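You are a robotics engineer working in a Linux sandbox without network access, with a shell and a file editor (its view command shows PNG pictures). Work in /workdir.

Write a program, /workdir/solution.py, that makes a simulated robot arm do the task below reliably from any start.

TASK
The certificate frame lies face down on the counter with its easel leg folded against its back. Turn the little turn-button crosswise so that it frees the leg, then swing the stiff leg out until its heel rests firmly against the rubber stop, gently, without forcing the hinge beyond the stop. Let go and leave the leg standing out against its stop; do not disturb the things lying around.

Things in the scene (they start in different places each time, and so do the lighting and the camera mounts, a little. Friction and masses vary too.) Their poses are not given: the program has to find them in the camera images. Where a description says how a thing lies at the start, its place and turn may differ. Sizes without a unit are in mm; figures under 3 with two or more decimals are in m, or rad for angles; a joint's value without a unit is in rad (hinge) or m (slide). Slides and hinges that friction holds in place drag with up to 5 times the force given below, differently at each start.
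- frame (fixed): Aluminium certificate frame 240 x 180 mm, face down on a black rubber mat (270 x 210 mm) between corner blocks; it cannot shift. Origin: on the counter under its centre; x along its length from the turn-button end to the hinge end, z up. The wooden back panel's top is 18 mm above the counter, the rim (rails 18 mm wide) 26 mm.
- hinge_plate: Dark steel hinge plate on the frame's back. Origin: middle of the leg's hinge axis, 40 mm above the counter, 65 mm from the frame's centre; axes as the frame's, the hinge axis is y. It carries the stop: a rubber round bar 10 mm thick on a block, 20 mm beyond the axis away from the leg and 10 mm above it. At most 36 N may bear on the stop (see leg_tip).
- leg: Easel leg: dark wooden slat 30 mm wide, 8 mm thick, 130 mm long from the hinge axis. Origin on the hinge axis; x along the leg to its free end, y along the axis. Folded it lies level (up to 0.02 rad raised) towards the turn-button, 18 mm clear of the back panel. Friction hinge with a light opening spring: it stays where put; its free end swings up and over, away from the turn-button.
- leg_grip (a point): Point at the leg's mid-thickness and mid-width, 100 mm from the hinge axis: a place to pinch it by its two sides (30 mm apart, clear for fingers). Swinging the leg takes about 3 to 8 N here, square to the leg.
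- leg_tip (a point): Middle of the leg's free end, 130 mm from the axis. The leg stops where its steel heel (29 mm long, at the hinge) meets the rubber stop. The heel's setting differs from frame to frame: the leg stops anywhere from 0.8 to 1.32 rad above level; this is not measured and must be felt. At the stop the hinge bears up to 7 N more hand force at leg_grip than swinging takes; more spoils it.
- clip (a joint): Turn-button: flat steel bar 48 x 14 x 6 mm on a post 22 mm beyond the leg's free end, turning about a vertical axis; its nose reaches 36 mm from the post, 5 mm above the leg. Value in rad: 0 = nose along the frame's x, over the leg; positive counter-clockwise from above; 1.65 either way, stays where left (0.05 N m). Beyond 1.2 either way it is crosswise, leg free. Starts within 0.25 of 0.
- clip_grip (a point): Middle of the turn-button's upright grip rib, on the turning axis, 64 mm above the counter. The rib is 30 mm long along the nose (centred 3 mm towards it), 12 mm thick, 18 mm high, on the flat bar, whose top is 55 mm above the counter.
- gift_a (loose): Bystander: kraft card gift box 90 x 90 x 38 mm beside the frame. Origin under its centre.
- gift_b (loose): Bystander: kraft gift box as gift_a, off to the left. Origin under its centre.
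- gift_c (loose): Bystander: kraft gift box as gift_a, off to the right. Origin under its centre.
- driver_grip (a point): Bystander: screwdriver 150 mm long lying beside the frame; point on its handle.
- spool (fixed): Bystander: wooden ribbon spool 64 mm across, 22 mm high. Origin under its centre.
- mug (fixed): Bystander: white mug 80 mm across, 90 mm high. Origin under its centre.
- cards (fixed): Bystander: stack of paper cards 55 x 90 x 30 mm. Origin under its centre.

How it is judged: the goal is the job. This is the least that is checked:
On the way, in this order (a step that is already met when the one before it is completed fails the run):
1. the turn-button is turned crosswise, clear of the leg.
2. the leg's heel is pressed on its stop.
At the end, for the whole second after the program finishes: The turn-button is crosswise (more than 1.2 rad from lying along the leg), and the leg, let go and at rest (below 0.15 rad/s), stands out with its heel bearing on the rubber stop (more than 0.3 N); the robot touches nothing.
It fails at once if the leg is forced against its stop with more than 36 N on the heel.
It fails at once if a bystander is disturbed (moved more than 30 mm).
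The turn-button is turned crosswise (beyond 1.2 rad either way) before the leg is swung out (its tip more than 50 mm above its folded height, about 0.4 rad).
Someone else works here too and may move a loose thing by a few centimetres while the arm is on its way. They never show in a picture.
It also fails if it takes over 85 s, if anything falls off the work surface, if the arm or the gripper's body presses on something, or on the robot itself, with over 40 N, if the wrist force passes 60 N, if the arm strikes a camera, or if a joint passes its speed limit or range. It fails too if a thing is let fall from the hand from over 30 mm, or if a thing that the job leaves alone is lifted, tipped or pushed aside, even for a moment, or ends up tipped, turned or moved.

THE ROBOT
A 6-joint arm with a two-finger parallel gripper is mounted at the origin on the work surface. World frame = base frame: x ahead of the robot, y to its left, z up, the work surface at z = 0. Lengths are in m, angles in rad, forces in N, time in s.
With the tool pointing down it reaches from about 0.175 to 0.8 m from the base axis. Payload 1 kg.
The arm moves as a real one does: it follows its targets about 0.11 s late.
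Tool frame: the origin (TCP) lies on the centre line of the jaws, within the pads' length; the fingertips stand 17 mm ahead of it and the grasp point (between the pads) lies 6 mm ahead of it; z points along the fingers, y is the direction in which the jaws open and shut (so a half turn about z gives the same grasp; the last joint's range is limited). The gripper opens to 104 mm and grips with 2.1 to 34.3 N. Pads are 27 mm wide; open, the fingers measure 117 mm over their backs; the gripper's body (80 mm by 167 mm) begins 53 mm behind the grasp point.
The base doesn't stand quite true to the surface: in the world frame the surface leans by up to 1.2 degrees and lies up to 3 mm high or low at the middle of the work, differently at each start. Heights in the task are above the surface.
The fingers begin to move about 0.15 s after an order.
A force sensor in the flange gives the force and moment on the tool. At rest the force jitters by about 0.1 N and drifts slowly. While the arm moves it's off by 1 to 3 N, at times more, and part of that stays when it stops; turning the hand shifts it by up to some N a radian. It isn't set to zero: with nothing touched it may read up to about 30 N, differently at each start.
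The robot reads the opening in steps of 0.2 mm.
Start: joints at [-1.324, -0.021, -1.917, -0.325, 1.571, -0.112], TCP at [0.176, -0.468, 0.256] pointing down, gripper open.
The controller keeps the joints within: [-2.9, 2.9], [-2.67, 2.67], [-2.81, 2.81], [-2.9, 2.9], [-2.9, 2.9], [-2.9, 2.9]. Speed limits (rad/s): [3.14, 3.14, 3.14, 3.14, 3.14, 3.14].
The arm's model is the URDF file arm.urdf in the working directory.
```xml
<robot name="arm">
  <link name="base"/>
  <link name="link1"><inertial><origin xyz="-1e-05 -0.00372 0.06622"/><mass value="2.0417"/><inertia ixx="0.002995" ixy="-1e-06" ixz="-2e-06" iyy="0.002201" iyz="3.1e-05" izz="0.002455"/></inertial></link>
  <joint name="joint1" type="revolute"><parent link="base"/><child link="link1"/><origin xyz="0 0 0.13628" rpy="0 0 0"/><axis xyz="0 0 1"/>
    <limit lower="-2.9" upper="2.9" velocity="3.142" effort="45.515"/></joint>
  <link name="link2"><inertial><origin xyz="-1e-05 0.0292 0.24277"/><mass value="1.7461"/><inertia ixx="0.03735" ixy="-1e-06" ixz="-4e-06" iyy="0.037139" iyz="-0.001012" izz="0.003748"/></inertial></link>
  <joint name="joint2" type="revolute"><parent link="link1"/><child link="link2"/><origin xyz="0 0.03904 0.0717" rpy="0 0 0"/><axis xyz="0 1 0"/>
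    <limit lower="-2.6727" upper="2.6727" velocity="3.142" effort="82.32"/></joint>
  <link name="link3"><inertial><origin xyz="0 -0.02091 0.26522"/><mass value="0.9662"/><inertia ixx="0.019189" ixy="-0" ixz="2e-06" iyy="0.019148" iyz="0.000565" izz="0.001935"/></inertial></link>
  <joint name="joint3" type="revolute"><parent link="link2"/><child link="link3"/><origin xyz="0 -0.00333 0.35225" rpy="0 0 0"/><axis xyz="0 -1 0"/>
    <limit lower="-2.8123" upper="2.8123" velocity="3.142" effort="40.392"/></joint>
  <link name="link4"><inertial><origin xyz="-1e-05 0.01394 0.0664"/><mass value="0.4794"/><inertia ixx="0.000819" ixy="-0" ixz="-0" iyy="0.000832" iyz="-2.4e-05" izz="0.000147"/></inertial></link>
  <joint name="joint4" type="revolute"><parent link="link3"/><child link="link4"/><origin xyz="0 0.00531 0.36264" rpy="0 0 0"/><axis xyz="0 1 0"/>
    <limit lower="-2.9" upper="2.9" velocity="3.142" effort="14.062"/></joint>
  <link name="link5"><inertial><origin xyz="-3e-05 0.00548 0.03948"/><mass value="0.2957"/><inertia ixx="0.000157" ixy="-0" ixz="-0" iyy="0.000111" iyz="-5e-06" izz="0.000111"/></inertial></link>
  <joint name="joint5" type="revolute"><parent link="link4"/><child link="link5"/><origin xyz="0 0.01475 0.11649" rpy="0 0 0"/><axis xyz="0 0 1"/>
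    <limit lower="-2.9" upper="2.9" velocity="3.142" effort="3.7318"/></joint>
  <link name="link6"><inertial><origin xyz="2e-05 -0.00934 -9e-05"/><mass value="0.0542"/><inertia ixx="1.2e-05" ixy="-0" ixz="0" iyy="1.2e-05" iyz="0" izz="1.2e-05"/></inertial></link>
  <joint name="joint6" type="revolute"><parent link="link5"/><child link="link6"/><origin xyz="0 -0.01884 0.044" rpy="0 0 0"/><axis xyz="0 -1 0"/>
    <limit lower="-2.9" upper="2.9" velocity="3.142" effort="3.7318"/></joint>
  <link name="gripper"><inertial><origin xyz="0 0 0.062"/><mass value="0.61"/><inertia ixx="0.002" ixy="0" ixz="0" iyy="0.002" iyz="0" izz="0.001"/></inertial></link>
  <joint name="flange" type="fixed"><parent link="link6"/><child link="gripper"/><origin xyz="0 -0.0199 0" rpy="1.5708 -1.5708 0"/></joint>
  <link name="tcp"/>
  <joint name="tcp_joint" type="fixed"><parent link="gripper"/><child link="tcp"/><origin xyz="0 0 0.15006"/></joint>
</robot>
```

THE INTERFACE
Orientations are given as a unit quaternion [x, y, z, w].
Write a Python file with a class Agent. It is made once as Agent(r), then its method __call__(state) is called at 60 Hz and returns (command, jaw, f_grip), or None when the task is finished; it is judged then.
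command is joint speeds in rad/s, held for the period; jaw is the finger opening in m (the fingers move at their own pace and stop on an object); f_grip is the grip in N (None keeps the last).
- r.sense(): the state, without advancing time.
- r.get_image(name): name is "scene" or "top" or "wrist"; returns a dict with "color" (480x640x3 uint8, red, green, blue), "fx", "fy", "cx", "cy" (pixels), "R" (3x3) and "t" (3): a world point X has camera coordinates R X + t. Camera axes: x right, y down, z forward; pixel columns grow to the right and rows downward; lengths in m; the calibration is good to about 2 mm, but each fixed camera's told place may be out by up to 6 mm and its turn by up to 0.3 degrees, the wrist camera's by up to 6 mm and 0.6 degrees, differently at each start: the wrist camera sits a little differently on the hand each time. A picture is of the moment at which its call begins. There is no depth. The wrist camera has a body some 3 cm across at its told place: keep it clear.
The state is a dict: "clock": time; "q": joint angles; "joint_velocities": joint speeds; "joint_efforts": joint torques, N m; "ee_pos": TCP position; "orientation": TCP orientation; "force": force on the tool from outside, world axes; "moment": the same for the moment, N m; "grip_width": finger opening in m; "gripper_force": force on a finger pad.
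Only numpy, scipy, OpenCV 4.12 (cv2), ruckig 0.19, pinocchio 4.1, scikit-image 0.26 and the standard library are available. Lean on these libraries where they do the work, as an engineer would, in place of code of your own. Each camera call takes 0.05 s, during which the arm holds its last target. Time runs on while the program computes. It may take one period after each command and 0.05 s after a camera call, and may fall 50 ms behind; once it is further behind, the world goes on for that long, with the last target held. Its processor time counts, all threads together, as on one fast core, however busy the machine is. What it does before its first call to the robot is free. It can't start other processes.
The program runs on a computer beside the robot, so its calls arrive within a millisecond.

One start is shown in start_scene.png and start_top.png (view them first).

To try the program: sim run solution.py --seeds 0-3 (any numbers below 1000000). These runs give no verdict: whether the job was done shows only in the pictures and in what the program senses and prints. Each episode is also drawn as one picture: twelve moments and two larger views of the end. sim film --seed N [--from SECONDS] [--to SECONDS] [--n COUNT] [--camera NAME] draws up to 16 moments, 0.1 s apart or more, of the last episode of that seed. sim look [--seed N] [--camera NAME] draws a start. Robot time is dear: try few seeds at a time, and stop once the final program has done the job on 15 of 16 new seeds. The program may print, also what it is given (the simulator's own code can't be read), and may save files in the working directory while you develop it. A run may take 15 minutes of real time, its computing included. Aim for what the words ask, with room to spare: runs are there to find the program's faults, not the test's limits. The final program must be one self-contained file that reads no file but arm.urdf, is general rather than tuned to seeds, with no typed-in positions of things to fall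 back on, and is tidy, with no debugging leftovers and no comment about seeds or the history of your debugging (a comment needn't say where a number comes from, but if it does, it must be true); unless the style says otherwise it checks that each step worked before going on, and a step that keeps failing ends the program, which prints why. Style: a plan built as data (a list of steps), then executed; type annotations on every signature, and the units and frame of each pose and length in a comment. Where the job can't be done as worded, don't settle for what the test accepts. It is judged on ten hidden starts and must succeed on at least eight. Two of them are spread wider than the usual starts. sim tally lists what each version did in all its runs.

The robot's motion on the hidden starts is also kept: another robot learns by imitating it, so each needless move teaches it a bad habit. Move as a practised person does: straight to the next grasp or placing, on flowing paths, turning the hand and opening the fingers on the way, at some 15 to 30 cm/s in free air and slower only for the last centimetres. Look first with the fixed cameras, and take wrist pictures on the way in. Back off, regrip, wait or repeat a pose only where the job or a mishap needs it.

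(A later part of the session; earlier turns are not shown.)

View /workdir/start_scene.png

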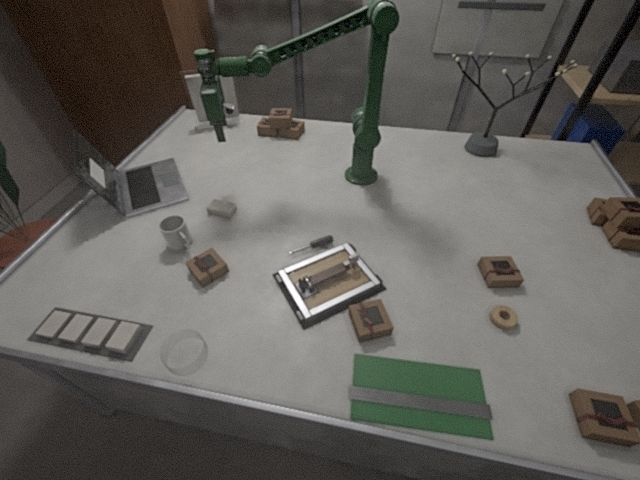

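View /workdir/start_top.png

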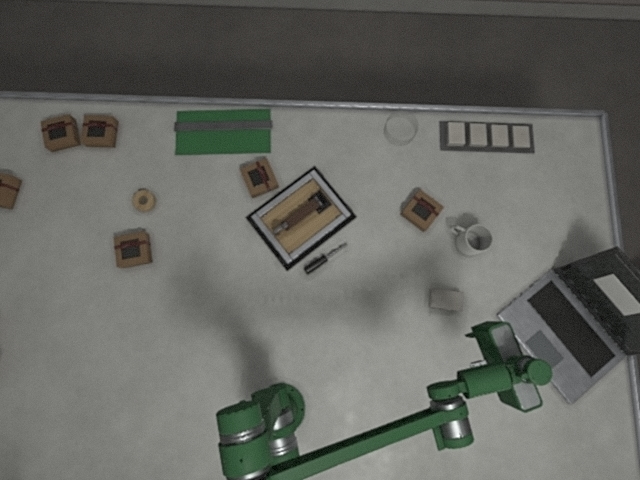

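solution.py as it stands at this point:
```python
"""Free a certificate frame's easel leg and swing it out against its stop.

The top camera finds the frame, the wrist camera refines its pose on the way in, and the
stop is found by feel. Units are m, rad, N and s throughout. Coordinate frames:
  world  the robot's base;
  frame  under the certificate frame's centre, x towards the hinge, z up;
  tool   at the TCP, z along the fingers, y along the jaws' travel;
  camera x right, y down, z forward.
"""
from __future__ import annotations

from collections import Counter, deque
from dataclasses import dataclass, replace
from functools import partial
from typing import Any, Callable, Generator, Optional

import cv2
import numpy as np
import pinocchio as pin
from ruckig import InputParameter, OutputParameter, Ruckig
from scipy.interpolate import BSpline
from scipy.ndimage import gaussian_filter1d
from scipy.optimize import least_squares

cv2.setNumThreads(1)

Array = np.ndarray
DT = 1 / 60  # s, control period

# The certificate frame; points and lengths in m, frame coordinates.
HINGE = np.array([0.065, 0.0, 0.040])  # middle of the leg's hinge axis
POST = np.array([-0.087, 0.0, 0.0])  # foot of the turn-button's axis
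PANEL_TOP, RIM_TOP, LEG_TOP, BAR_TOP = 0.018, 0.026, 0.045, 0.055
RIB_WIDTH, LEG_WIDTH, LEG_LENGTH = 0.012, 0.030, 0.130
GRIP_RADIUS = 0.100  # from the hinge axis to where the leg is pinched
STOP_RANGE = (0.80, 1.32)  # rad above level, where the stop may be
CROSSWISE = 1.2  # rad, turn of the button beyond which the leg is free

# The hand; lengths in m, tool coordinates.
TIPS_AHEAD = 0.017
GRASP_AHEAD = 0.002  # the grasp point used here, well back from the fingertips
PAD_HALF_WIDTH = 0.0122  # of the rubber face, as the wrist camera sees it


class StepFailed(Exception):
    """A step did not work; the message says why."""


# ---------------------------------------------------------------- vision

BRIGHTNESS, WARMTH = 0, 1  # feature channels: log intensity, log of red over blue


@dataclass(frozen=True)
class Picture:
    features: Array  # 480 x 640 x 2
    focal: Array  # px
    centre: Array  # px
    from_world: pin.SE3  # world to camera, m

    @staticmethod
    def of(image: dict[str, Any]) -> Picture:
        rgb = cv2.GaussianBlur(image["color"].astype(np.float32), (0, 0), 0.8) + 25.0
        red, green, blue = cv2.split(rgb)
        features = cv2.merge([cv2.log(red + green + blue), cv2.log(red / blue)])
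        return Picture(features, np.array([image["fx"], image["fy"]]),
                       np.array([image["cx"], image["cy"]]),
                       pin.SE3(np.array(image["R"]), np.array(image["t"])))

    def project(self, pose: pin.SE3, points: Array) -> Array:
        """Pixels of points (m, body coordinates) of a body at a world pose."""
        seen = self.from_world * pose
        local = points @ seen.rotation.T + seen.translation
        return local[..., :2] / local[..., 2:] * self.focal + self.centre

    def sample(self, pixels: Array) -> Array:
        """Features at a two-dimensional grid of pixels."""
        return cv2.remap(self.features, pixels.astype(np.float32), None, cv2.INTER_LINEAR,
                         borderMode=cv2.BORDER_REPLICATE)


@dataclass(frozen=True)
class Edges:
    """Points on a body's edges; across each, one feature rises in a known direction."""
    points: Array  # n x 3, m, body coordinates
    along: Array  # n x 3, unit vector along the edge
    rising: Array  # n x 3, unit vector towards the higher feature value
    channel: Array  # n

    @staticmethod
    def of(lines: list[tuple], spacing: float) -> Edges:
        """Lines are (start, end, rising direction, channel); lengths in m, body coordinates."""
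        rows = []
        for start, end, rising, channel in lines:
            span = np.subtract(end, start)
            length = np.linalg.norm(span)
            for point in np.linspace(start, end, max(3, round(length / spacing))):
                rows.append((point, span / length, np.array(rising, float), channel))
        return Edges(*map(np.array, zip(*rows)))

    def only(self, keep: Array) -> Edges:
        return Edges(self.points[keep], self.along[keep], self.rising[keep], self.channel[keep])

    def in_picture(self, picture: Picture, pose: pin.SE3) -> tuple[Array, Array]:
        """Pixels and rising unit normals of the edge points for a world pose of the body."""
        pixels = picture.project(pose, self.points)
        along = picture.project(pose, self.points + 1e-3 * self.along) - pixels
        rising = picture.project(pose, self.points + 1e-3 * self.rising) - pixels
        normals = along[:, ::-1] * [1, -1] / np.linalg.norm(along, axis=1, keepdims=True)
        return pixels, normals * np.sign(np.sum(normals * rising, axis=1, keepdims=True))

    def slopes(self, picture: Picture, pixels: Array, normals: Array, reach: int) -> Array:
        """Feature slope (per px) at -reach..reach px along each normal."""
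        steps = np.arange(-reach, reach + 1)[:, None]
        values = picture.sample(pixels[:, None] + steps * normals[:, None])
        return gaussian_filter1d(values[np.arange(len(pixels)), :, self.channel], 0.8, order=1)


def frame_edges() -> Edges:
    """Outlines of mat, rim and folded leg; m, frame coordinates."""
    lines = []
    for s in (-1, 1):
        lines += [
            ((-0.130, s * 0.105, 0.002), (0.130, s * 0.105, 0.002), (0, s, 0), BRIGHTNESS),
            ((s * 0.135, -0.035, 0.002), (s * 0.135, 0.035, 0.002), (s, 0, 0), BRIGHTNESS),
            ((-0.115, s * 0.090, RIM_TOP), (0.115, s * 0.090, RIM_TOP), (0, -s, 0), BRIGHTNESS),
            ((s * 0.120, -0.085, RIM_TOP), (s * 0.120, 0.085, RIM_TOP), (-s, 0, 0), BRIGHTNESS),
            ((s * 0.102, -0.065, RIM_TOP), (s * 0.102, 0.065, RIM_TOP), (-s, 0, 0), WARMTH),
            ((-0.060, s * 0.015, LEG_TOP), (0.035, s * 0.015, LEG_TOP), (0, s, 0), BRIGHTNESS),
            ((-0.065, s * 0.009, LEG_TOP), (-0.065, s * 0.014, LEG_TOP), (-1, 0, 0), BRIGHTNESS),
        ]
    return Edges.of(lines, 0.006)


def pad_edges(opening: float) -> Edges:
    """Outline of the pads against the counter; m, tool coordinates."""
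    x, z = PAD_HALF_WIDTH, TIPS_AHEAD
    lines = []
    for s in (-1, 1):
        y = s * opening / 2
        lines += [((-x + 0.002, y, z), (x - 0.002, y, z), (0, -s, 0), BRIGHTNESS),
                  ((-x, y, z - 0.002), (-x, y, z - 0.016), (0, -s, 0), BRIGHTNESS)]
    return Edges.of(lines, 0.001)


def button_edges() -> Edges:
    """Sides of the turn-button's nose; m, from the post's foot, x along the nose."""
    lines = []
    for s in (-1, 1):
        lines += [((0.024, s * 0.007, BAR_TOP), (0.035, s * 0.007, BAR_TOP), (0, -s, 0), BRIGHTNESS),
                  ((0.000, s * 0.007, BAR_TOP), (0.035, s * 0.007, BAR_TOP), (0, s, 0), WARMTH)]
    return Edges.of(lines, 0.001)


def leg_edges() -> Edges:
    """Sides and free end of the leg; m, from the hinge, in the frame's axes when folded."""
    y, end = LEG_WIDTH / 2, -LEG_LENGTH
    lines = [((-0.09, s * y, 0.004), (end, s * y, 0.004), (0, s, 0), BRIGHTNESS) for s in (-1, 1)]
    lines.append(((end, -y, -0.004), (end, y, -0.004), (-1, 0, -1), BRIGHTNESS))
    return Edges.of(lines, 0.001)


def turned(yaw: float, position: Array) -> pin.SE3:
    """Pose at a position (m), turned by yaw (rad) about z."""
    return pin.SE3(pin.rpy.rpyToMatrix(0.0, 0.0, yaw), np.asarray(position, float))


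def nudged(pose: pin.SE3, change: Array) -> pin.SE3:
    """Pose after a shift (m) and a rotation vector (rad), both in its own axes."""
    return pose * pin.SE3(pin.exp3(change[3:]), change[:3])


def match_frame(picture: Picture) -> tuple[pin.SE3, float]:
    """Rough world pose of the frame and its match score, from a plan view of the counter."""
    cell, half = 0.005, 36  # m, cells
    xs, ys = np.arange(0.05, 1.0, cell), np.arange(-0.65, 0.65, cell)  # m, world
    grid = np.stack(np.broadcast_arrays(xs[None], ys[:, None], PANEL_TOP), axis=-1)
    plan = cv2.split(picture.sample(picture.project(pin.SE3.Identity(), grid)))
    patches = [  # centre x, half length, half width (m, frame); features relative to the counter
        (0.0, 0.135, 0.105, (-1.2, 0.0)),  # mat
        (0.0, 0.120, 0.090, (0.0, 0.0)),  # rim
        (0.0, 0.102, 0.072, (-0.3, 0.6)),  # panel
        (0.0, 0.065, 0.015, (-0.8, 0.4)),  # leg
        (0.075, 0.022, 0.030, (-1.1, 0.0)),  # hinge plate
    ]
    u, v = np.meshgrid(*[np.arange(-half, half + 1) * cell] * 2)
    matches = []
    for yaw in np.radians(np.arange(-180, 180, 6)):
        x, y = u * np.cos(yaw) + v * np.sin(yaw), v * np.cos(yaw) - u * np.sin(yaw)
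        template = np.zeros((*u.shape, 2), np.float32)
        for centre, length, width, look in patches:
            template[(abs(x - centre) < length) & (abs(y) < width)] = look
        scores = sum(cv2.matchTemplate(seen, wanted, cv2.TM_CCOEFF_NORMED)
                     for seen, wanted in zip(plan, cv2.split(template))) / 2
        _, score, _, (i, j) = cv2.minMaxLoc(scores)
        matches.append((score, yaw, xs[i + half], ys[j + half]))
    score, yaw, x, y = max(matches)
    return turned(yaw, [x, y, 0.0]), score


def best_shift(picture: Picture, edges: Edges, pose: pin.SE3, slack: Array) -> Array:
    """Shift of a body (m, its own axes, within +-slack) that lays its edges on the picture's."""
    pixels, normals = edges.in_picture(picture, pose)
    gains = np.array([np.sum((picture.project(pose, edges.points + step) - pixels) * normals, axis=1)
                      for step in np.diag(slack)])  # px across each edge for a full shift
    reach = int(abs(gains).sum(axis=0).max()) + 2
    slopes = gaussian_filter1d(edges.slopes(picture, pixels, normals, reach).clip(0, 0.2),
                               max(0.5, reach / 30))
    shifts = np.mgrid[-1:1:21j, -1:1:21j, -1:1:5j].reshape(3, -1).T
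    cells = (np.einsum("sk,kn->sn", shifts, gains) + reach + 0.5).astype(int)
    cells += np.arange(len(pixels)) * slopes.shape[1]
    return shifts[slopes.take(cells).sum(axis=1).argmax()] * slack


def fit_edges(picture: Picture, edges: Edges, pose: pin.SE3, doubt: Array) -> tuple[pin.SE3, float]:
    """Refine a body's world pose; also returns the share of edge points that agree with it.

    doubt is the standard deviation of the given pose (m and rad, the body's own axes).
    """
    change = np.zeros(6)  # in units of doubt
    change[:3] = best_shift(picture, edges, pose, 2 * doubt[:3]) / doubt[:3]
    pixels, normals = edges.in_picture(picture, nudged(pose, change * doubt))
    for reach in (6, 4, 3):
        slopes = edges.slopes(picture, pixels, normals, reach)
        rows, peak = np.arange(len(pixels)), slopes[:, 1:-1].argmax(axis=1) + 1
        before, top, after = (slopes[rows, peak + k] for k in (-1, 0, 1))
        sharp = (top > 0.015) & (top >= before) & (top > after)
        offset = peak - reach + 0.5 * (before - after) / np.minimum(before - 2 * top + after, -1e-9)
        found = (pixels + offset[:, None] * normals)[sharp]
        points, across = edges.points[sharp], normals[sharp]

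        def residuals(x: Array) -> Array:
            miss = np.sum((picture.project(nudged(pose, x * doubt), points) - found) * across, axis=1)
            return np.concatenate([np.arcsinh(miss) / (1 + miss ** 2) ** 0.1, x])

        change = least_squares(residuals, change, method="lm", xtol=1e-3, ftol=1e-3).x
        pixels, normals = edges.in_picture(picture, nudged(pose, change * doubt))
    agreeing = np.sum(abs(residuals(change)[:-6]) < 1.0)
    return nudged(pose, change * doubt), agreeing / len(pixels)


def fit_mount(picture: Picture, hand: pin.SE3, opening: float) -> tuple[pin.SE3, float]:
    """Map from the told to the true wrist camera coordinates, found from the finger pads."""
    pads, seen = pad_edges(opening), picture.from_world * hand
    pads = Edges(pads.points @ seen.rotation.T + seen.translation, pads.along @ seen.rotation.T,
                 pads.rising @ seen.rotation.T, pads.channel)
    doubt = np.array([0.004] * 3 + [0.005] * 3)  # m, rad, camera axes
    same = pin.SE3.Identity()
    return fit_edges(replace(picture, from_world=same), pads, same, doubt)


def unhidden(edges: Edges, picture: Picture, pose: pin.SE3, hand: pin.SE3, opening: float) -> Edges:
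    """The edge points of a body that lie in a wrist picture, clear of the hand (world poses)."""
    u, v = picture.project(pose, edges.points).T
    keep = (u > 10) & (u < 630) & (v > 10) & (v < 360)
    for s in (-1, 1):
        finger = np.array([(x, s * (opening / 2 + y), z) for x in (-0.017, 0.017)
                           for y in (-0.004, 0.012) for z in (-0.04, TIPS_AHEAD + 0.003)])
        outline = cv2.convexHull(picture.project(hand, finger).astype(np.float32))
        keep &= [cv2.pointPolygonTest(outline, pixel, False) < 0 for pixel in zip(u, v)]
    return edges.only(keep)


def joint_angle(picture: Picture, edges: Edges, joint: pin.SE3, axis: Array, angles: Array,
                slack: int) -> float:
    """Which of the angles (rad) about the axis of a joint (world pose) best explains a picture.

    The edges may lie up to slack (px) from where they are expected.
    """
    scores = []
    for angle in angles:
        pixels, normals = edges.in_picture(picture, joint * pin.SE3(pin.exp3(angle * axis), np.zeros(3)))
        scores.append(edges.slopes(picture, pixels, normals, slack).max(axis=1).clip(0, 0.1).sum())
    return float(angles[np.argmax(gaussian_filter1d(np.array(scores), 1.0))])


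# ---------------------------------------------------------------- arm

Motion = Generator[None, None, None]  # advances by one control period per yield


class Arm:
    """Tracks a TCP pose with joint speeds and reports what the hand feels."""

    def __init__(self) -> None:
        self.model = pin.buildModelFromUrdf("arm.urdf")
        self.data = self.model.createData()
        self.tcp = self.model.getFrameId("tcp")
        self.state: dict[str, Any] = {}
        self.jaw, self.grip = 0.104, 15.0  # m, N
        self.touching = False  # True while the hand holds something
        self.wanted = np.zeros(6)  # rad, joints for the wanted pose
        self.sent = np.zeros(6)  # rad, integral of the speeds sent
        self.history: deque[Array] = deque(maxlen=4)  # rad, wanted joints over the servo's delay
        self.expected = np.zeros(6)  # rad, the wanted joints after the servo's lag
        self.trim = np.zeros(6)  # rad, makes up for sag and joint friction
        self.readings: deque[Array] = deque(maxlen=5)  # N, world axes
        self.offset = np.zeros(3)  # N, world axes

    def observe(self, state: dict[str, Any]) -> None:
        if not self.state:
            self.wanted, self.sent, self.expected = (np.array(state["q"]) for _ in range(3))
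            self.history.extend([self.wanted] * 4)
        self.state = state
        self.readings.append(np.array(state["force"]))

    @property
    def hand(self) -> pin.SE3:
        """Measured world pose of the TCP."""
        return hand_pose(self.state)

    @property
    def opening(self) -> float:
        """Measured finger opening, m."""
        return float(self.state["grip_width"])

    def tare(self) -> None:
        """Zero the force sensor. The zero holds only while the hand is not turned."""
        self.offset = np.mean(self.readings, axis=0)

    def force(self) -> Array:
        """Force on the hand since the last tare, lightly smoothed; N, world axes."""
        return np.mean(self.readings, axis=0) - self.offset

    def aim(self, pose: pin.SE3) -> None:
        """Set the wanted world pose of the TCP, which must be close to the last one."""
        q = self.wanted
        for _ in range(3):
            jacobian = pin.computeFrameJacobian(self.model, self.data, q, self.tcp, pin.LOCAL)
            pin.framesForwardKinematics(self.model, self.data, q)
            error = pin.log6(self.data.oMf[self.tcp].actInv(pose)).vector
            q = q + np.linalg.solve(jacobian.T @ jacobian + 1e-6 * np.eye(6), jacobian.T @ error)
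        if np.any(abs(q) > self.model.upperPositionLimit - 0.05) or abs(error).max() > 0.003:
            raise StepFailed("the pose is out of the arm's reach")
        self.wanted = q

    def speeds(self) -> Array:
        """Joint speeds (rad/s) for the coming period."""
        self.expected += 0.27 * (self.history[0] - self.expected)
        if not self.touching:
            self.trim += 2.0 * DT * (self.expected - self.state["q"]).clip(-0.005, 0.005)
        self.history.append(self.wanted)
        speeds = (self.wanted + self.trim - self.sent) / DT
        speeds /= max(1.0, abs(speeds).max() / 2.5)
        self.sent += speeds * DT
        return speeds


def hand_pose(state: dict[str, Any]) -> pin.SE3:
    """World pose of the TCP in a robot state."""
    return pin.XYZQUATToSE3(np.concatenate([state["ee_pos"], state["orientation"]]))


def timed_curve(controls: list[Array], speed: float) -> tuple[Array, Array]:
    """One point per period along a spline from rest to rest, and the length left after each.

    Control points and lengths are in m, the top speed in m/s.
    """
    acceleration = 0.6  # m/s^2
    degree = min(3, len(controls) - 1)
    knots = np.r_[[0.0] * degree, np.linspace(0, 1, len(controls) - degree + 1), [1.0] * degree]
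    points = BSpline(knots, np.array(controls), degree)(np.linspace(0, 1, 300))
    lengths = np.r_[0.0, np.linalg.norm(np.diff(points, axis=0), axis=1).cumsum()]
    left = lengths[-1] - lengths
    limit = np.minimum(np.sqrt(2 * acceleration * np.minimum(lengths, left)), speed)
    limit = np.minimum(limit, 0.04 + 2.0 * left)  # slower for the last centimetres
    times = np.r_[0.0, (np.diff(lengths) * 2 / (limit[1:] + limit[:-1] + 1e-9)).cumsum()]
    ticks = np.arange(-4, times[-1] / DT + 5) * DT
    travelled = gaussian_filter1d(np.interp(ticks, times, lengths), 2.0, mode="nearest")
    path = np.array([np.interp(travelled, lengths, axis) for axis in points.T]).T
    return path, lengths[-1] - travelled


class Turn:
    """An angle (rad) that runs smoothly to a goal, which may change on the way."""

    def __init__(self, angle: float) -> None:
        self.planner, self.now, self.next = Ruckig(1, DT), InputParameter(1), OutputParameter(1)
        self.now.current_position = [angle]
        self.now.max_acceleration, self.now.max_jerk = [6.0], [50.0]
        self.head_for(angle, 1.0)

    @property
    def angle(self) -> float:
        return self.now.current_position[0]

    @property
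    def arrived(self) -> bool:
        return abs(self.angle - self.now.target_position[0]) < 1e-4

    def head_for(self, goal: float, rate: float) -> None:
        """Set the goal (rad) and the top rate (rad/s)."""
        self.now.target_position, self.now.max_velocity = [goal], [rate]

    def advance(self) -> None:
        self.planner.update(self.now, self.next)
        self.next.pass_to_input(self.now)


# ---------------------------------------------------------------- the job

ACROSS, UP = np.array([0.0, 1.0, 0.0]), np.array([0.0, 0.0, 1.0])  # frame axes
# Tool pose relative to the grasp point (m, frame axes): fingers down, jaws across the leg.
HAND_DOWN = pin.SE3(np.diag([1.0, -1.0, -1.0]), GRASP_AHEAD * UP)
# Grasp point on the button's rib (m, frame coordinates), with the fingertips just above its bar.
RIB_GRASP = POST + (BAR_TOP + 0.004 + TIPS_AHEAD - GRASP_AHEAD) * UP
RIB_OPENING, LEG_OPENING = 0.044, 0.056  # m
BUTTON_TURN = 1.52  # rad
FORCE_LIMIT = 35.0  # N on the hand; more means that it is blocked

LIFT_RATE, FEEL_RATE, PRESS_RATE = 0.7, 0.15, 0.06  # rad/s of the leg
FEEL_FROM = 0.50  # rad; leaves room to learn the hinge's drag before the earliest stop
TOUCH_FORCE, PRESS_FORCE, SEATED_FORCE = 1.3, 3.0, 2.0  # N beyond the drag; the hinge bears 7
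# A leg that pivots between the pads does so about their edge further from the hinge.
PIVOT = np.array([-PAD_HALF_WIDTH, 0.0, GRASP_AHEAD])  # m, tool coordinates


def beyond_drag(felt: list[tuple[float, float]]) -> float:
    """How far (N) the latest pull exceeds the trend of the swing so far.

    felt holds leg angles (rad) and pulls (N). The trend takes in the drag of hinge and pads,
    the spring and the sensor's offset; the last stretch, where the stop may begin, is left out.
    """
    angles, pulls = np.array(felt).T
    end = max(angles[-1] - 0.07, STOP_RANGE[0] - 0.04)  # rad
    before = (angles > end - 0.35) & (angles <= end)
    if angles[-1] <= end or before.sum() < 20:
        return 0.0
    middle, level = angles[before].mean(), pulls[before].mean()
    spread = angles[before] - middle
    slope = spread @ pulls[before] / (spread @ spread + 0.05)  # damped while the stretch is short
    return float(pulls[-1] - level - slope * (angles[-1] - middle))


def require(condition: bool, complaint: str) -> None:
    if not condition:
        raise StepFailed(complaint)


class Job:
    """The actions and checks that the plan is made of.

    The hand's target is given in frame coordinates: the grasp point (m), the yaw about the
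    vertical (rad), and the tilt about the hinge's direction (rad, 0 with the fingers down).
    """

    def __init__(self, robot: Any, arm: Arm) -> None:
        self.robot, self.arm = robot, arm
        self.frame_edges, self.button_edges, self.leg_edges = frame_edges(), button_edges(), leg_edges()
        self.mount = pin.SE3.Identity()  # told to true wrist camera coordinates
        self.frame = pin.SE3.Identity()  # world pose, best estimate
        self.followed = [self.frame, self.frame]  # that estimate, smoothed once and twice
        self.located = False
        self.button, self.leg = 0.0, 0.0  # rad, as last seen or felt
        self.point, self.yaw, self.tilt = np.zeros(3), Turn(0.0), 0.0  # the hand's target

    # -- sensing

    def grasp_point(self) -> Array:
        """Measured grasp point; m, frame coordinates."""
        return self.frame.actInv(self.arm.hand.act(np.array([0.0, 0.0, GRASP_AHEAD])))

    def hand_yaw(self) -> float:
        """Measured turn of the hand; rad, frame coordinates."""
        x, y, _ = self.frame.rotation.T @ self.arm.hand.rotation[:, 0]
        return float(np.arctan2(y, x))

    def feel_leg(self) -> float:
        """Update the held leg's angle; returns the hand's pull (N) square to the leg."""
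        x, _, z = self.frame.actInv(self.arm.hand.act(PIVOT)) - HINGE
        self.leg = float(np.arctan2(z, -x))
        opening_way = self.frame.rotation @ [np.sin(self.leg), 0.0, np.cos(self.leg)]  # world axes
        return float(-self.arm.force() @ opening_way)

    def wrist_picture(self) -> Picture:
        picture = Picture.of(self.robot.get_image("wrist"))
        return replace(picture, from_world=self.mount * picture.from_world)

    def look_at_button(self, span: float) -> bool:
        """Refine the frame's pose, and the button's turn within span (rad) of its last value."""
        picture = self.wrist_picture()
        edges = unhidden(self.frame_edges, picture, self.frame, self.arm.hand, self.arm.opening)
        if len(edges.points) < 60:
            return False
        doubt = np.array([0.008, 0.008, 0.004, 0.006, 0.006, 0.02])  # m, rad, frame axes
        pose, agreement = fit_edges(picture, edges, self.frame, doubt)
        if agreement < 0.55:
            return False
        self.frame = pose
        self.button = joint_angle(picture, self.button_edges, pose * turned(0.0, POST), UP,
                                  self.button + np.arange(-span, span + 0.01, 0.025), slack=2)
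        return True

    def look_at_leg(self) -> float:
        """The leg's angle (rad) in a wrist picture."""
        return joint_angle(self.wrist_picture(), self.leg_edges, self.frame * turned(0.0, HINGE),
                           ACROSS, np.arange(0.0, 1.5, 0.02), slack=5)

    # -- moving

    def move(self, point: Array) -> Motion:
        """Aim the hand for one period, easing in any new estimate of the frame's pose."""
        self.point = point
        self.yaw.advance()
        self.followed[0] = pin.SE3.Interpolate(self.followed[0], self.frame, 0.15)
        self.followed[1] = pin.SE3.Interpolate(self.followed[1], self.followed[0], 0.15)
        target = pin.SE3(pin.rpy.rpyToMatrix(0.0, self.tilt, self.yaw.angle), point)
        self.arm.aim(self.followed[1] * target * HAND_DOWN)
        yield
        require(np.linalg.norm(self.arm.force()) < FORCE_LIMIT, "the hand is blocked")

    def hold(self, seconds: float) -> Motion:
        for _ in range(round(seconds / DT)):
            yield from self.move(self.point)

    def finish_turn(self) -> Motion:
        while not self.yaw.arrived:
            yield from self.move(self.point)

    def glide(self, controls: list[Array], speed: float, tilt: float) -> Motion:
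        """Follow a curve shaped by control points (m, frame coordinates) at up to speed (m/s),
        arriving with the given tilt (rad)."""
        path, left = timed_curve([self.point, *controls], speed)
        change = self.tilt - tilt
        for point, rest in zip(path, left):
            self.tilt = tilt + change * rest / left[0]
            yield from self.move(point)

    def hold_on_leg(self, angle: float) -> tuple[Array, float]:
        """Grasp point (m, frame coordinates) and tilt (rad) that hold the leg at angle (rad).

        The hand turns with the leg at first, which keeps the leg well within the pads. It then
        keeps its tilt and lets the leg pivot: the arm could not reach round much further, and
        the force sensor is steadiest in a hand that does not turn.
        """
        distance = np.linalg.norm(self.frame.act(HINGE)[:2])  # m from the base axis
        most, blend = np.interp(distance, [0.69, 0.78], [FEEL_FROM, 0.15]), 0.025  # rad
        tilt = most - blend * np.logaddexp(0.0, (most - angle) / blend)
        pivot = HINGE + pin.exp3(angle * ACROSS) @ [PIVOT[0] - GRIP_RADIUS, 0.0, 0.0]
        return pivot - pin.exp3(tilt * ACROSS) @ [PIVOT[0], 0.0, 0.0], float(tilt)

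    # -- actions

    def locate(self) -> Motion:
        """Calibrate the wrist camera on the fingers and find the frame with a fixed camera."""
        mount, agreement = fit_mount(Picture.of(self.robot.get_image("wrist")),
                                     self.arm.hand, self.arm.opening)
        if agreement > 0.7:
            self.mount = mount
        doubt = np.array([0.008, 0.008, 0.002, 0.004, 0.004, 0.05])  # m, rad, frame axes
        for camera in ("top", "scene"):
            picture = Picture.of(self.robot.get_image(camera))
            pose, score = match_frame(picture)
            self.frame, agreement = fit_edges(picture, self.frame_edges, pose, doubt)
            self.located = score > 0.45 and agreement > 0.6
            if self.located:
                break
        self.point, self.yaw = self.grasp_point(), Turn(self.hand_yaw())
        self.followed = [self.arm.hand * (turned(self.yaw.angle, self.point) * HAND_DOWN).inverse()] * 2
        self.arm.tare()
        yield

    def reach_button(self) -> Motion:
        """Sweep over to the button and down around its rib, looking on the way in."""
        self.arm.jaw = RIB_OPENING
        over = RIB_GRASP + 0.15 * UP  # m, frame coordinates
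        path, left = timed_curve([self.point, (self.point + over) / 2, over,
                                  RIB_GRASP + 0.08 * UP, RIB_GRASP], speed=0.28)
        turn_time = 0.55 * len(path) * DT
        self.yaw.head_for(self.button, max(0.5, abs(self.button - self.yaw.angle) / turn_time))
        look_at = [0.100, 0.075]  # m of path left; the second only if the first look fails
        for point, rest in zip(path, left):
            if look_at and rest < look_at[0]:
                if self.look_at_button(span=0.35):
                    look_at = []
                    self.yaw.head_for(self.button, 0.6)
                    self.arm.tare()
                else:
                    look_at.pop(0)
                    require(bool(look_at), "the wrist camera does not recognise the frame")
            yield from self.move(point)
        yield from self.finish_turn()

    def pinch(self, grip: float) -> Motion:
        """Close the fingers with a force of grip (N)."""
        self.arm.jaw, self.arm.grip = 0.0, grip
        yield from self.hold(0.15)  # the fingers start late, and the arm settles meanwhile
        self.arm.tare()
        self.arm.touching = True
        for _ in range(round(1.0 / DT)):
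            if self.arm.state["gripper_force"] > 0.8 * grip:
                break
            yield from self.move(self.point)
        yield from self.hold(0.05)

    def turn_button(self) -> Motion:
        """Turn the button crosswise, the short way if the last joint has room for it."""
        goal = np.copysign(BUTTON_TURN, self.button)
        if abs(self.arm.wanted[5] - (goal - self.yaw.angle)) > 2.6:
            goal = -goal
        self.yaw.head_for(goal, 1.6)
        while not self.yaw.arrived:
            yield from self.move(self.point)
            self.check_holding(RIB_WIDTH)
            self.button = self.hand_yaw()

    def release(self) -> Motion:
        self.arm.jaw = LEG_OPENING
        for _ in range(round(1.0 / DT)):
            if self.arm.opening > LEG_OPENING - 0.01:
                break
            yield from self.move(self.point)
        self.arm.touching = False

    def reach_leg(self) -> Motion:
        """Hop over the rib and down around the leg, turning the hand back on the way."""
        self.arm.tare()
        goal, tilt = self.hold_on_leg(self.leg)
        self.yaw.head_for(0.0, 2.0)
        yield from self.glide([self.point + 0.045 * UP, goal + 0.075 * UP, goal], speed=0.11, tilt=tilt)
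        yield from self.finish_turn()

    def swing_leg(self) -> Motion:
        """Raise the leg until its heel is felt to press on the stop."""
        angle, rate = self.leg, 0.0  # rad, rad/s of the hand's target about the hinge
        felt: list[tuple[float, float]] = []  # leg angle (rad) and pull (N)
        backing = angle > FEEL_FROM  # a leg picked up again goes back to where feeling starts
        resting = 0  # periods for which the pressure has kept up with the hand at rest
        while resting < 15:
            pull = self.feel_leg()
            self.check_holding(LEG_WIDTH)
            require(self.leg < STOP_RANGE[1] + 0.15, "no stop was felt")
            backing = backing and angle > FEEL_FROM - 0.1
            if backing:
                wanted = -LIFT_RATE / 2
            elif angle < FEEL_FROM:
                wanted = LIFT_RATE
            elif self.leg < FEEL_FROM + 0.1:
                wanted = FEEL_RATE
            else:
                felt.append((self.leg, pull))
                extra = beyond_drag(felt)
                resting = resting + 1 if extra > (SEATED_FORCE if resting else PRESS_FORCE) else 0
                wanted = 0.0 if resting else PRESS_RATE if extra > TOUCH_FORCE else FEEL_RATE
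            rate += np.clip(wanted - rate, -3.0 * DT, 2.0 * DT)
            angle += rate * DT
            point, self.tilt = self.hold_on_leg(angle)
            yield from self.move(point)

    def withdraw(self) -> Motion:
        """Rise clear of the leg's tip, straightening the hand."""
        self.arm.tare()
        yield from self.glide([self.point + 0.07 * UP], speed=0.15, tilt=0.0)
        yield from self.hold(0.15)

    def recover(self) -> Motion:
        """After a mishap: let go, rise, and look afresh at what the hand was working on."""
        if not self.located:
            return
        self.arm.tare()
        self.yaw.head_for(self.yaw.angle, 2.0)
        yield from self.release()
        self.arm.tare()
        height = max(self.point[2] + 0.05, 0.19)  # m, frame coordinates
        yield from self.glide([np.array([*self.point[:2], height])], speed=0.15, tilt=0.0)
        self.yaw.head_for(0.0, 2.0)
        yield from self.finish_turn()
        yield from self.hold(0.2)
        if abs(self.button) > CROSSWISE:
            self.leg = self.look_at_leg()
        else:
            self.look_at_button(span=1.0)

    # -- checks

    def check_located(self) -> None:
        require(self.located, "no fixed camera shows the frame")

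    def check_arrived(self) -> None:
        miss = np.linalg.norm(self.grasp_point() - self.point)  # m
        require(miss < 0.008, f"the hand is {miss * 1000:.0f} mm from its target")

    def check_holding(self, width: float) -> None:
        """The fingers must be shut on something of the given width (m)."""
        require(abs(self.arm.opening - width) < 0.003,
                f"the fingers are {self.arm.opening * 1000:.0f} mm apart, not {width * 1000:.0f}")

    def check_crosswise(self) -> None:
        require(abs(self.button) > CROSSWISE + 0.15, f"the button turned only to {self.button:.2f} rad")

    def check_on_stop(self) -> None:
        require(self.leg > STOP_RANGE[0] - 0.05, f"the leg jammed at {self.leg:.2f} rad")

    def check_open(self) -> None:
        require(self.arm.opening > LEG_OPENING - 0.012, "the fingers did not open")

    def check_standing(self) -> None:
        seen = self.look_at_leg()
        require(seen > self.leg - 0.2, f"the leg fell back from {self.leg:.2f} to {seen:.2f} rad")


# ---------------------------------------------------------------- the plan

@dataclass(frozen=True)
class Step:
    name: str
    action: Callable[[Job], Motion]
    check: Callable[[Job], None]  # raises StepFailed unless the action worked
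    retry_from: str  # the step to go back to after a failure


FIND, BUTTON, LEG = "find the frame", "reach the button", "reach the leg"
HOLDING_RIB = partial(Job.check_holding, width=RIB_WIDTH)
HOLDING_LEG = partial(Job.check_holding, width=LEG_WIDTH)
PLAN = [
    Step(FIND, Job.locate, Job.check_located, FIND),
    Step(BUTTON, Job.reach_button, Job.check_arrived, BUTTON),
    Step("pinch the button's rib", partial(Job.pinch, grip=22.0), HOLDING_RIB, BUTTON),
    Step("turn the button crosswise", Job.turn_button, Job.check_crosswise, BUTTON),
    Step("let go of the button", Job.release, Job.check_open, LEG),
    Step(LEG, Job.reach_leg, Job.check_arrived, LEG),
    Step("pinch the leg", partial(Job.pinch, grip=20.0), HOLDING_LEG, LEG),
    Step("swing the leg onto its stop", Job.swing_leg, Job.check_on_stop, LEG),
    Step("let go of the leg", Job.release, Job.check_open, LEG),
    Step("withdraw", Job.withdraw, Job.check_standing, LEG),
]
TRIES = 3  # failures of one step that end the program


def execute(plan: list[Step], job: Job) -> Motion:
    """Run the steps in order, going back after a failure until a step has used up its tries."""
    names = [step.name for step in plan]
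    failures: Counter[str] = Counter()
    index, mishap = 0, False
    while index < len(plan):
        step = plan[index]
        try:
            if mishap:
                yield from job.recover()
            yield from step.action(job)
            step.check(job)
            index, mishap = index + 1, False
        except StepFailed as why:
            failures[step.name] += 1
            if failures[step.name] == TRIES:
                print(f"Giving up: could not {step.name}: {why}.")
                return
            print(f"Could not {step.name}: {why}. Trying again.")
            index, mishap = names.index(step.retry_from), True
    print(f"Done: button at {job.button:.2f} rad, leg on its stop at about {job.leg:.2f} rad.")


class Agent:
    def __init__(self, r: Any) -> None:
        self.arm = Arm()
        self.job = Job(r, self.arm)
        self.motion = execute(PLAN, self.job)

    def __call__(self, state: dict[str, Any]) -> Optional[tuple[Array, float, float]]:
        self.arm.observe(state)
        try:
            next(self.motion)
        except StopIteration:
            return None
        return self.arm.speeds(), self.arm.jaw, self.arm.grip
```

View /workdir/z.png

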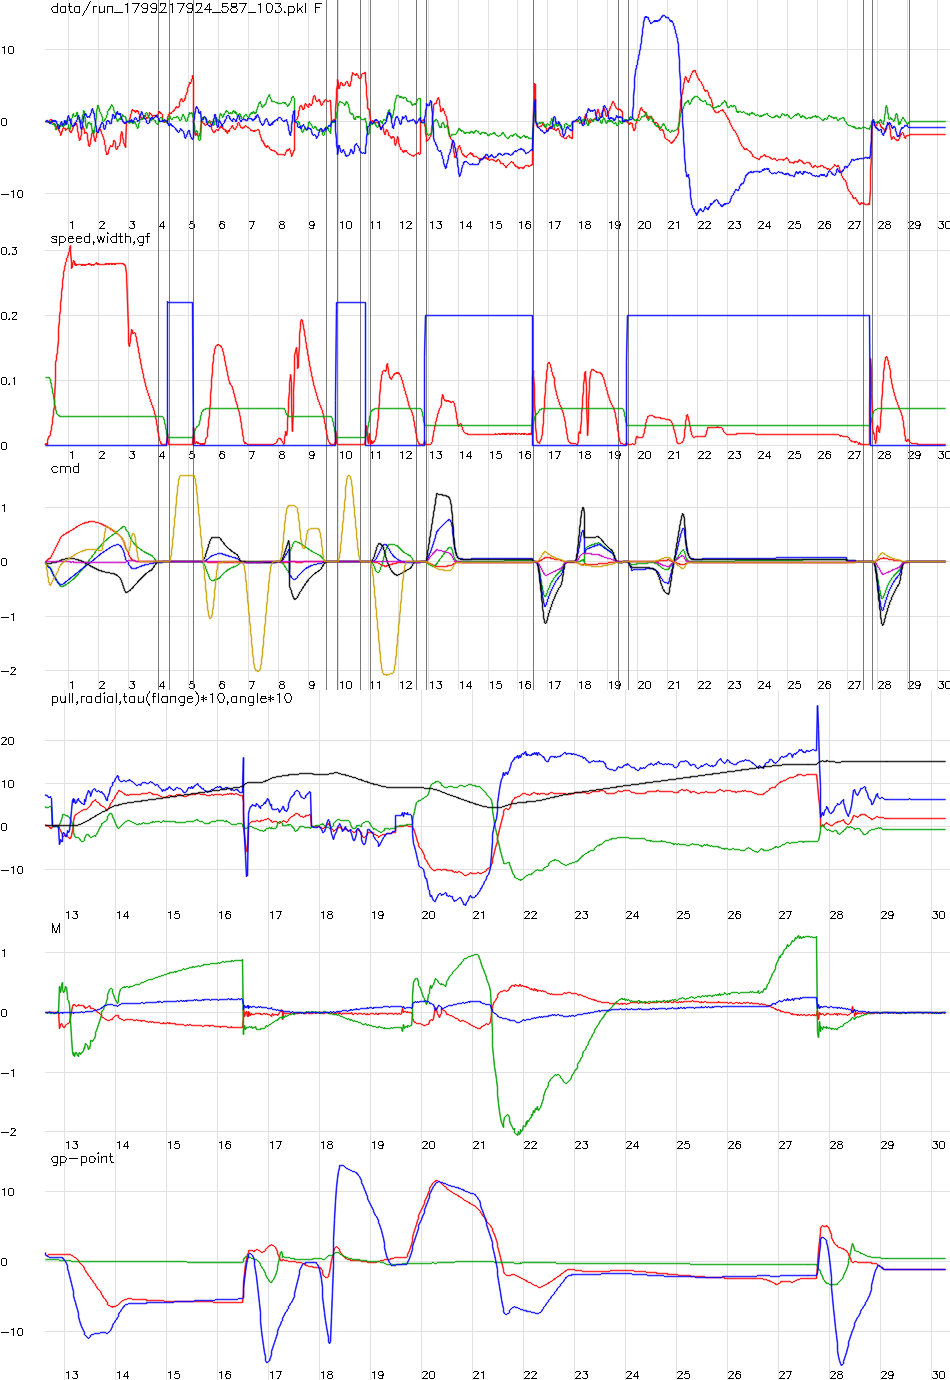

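```bash
cd /workdir; python - <<'E'
s=open('solution.py').read()
def rep(a,b):
    global s
    assert s.count(a)==1,(s.count(a),a)
    s=s.replace(a,b)
rep('''        rgb = cv2.GaussianBlur(image["color"].astype(np.float32), (0, 0), 0.8) + 25.0
        red, green, blue = cv2.split(rgb)
''','''        rgb = cv2.GaussianBlur(image["color"].astype(np.float32), (0, 0), 0.8)
        red, green, blue = cv2.split(rgb + 25.0)  # lifted to keep noise in the dark small
''')
rep('''class Picture:
''','''class Picture:
    """A camera image as feature channels, with the camera's geometry."""
''')
rep('''            miss = np.sum((picture.project(nudged(pose, x * doubt), points) - found) * across, axis=1)
''','''            """Misses across the edges (px), flattened to discount outliers, and the prior."""
            miss = np.sum((picture.project(nudged(pose, x * doubt), points) - found) * across, axis=1)
''')
rep('''        self.point, self.yaw, self.tilt = np.zeros(3), Turn(0.0), 0.0  # the hand's target
''','''        self.pressed = 0.0  # N, the most pull felt beyond the drag
        self.point, self.yaw, self.tilt = np.zeros(3), Turn(0.0), 0.0  # the hand's target
''')
rep('''                extra = beyond_drag(felt)
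''','''                extra = beyond_drag(felt)
                self.pressed = max(self.pressed, extra)
''')
rep('''    print(f"Done: button at {job.button:.2f} rad, leg on its stop at about {job.leg:.2f} rad.")''','''    print(f"Done: button at {job.button:.2f} rad; leg standing at {job.leg:.2f} rad, "
          f"pressed on its stop with {job.pressed:.1f} N beyond the drag.")''')
rep('''    def release(self) -> Motion:
''','''    def release(self) -> Motion:
        """Open the fingers wide enough to pass the rib and the leg."""
''')
rep('''        seen = self.look_at_leg()
        require(seen''','''        """The leg, let go, must be seen about where the stop was felt."""
        seen = self.look_at_leg()  # rad
        require(seen''')
rep("slack: int) -> float:","slack: int) -> float:")
rep('''        self.point = point
        self.yaw.advance()''','''        self.point = point  # m, frame coordinates
        self.yaw.advance()''')
rep('''"""Pose at a position (m), turned by yaw (rad) about z."""''','''"""Pose at a position (m, parent coordinates), turned by yaw (rad) about the parent's z."""''')
rep("Control points and lengths are in m, the top speed in m/s.","Points (in the controls' coordinates) and lengths are in m, the top speed in m/s.")
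open('solution.py','w').write(s)
E
sed -n 305,450p solution.py; sim run solution.py --seeds 100-107
```

```text
            self.history.extend([self.wanted] * 4)
        self.state = state
        self.readings.append(np.array(state["force"]))

    @property
    def hand(self) -> pin.SE3:
        """Measured world pose of the TCP."""
        return hand_pose(self.state)

    @property
    def opening(self) -> float:
        """Measured finger opening, m."""
        return float(self.state["grip_width"])

    def tare(self) -> None:
        """Zero the force sensor. The zero holds only while the hand is not turned."""
        self.offset = np.mean(self.readings, axis=0)

    def force(self) -> Array:
        """Force on the hand since the last tare, lightly smoothed; N, world axes."""
        return np.mean(self.readings, axis=0) - self.offset

    def aim(self, pose: pin.SE3) -> None:
        """Set the wanted world pose of the TCP, which must be close to the last one."""
        q = self.wanted
        for _ in range(3):
            jacobian = pin.computeFrameJacobian(self.model, self.data, q, self.tcp, pin.LOCAL)
            pin.framesForwardKinematics(self.model, self.data, q)
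            error = pin.log6(self.data.oMf[self.tcp].actInv(pose)).vector
            q = q + np.linalg.solve(jacobian.T @ jacobian + 1e-6 * np.eye(6), jacobian.T @ error)
        if np.any(abs(q) > self.model.upperPositionLimit - 0.05) or abs(error).max() > 0.003:
            raise StepFailed("the pose is out of the arm's reach")
        self.wanted = q

    def speeds(self) -> Array:
        """Joint speeds (rad/s) for the coming period."""
        self.expected += 0.27 * (self.history[0] - self.expected)
        if not self.touching:
            self.trim += 2.0 * DT * (self.expected - self.state["q"]).clip(-0.005, 0.005)
        self.history.append(self.wanted)
        speeds = (self.wanted + self.trim - self.sent) / DT
        speeds /= max(1.0, abs(speeds).max() / 2.5)
        self.sent += speeds * DT
        return speeds


def hand_pose(state: dict[str, Any]) -> pin.SE3:
    """World pose of the TCP in a robot state."""
    return pin.XYZQUATToSE3(np.concatenate([state["ee_pos"], state["orientation"]]))


def timed_curve(controls: list[Array], speed: float) -> tuple[Array, Array]:
    """One point per period along a spline from rest to rest, and the length left after each.

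    Points (in the controls' coordinates) and lengths are in m, the top speed in m/s.
    """
    acceleration = 0.6  # m/s^2
    degree = min(3, len(controls) - 1)
    knots = np.r_[[0.0] * degree, np.linspace(0, 1, len(controls) - degree + 1), [1.0] * degree]
    points = BSpline(knots, np.array(controls), degree)(np.linspace(0, 1, 300))
    lengths = np.r_[0.0, np.linalg.norm(np.diff(points, axis=0), axis=1).cumsum()]
    left = lengths[-1] - lengths
    limit = np.minimum(np.sqrt(2 * acceleration * np.minimum(lengths, left)), speed)
    limit = np.minimum(limit, 0.04 + 2.0 * left)  # slower for the last centimetres
    times = np.r_[0.0, (np.diff(lengths) * 2 / (limit[1:] + limit[:-1] + 1e-9)).cumsum()]
    ticks = np.arange(-4, times[-1] / DT + 5) * DT
    travelled = gaussian_filter1d(np.interp(ticks, times, lengths), 2.0, mode="nearest")
    path = np.array([np.interp(travelled, lengths, axis) for axis in points.T]).T
    return path, lengths[-1] - travelled


class Turn:
    """An angle (rad) that runs smoothly to a goal, which may change on the way."""

    def __init__(self, angle: float) -> None:
        self.planner, self.now, self.next = Ruckig(1, DT), InputParameter(1), OutputParameter(1)
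        self.now.current_position = [angle]
        self.now.max_acceleration, self.now.max_jerk = [6.0], [50.0]
        self.head_for(angle, 1.0)

    @property
    def angle(self) -> float:
        return self.now.current_position[0]

    @property
    def arrived(self) -> bool:
        return abs(self.angle - self.now.target_position[0]) < 1e-4

    def head_for(self, goal: float, rate: float) -> None:
        """Set the goal (rad) and the top rate (rad/s)."""
        self.now.target_position, self.now.max_velocity = [goal], [rate]

    def advance(self) -> None:
        self.planner.update(self.now, self.next)
        self.next.pass_to_input(self.now)


# ---------------------------------------------------------------- the job

ACROSS, UP = np.array([0.0, 1.0, 0.0]), np.array([0.0, 0.0, 1.0])  # frame axes
# Tool pose relative to the grasp point (m, frame axes): fingers down, jaws across the leg.
HAND_DOWN = pin.SE3(np.diag([1.0, -1.0, -1.0]), GRASP_AHEAD * UP)
# Grasp point on the button's rib (m, frame coordinates), with the fingertips just above its bar.
RIB_GRASP = POST + (BAR_TOP + 0.004 + TIPS_AHEAD - GRASP_AHEAD) * UP
RIB_OPENING, LEG_OPENING = 0.044, 0.056  # m
BUTTON_TURN = 1.52  # rad
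FORCE_LIMIT = 35.0  # N on the hand; more means that it is blocked

LIFT_RATE, FEEL_RATE, PRESS_RATE = 0.7, 0.15, 0.06  # rad/s of the leg
FEEL_FROM = 0.50  # rad; leaves room to learn the hinge's drag before the earliest stop
TOUCH_FORCE, PRESS_FORCE, SEATED_FORCE = 1.3, 3.0, 2.0  # N beyond the drag; the hinge bears 7
# A leg that pivots between the pads does so about their edge further from the hinge.
PIVOT = np.array([-PAD_HALF_WIDTH, 0.0, GRASP_AHEAD])  # m, tool coordinates


def beyond_drag(felt: list[tuple[float, float]]) -> float:
    """How far (N) the latest pull exceeds the trend of the swing so far.

    felt holds leg angles (rad) and pulls (N). The trend takes in the drag of hinge and pads,
    the spring and the sensor's offset; the last stretch, where the stop may begin, is left out.
    """
    angles, pulls = np.array(felt).T
    end = max(angles[-1] - 0.07, STOP_RANGE[0] - 0.04)  # rad
    before = (angles > end - 0.35) & (angles <= end)
    if angles[-1] <= end or before.sum() < 20:
        return 0.0
    middle, level = angles[before].mean(), pulls[before].mean()
    spread = angles[before] - middle
    slope = spread @ pulls[before] / (spread @ spread + 0.05)  # damped while the stretch is short
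    return float(pulls[-1] - level - slope * (angles[-1] - middle))


def require(condition: bool, complaint: str) -> None:
    if not condition:
        raise StepFailed(complaint)


class Job:
    """The actions and checks that the plan is made of.

    The hand's target is given in frame coordinates: the grasp point (m), the yaw about the
    vertical (rad), and the tilt about the hinge's direction (rad, 0 with the fingers down).
    """

    def __init__(self, robot: Any, arm: Arm) -> None:
        self.robot, self.arm = robot, arm
seed 100: ran (13.83 s, 0.15 s of it while the program computed)
  peaks (forces smoothed over 0.04 s; joint_speed as a share of its limit): {'wrist_N': 15.86, 'joint_speed': 0.62}
  printed:
    Done: button at -1.49 rad; leg standing at 0.89 rad, pressed on its stop with 4.2 N beyond the drag.
seed 101: ran (14.26 s, 0.06 s of it while the program computed)
  peaks (forces smoothed over 0.04 s; joint_speed as a share of its limit): {'wrist_N': 11.84, 'joint_speed': 0.63}
  printed:
    Done: button at -1.49 rad; leg standing at 0.92 rad, pressed on its stop with 3.9 N beyond the drag.
seed 102: ran (14.61 s, 0.19 s of it while the program computed)
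  peaks (forces smoothed over 0.04 s; joint_speed as a share of its limit): {'wrist_N': 11.18, 'joint_speed': 0.63}
  printed:
    Done: button at 1.49 rad; leg standing at 0.92 rad, pressed on its stop with 3.5 N beyond the drag.
seed 103: ran (16.51 s, 0.09 s of it while the program computed)
  peaks (forces smoothed over 0.04 s; joint_speed as a share of its limit): {'wrist_N': 12.16, 'joint_speed': 0.66}
  printed:
    Done: button at 1.49 rad; leg standing at 1.25 rad, pressed on its stop with 3.9 N beyond the drag.
seed 104: ran (14.98 s)
  peaks (forces smoothed over 0.04 s; joint_speed as a share of its limit): {'wrist_N': 19.75, 'joint_speed': 0.65}
  printed:
    Done: button at -1.50 rad; leg standing at 0.98 rad, pressed on its stop with 3.6 N beyond the drag.
seed 105: ran (14.62 s, 0.07 s of it while the program computed)
  peaks (forces smoothed over 0.04 s; joint_speed as a share of its limit): {'wrist_N': 16.52, 'joint_speed': 0.64}
  printed:
    Done: button at -1.49 rad; leg standing at 0.93 rad, pressed on its stop with 3.2 N beyond the drag.
seed 106: ran (15.99 s, 0.12 s of it while the program computed)
  peaks (forces smoothed over 0.04 s; joint_speed as a share of its limit): {'wrist_N': 19.99, 'joint_speed': 0.64}
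  printed:
    Done: button at 1.49 rad; leg standing at 1.19 rad, pressed on its stop with 3.3 N beyond the drag.
seed 107: ran (15.79 s, 0.11 s of it while the program computed)
  peaks (forces smoothed over 0.04 s; joint_speed as a share of its limit): {'wrist_N': 19.8, 'joint_speed': 0.65}
  printed:
    Done: button at 1.50 rad; leg standing at 1.16 rad, pressed on its stop with 3.3 N beyond the drag.
seed 100 drawn, picture: /workdir/pics/film_28_100.png
seed 101 drawn, picture: /workdir/pics/film_28_101.png
seed 102 drawn, picture: /workdir/pics/film_28_102.png
seed 103 drawn, picture: /workdir/pics/film_28_103.png
seed 104 drawn, picture: /workdir/pics/film_28_104.png
seed 105 drawn, picture: /workdir/pics/film_28_105.png
seed 106 drawn, picture: /workdir/pics/film_28_106.png
seed 107 drawn, picture: /workdir/pics/film_28_107.png
8 run
```

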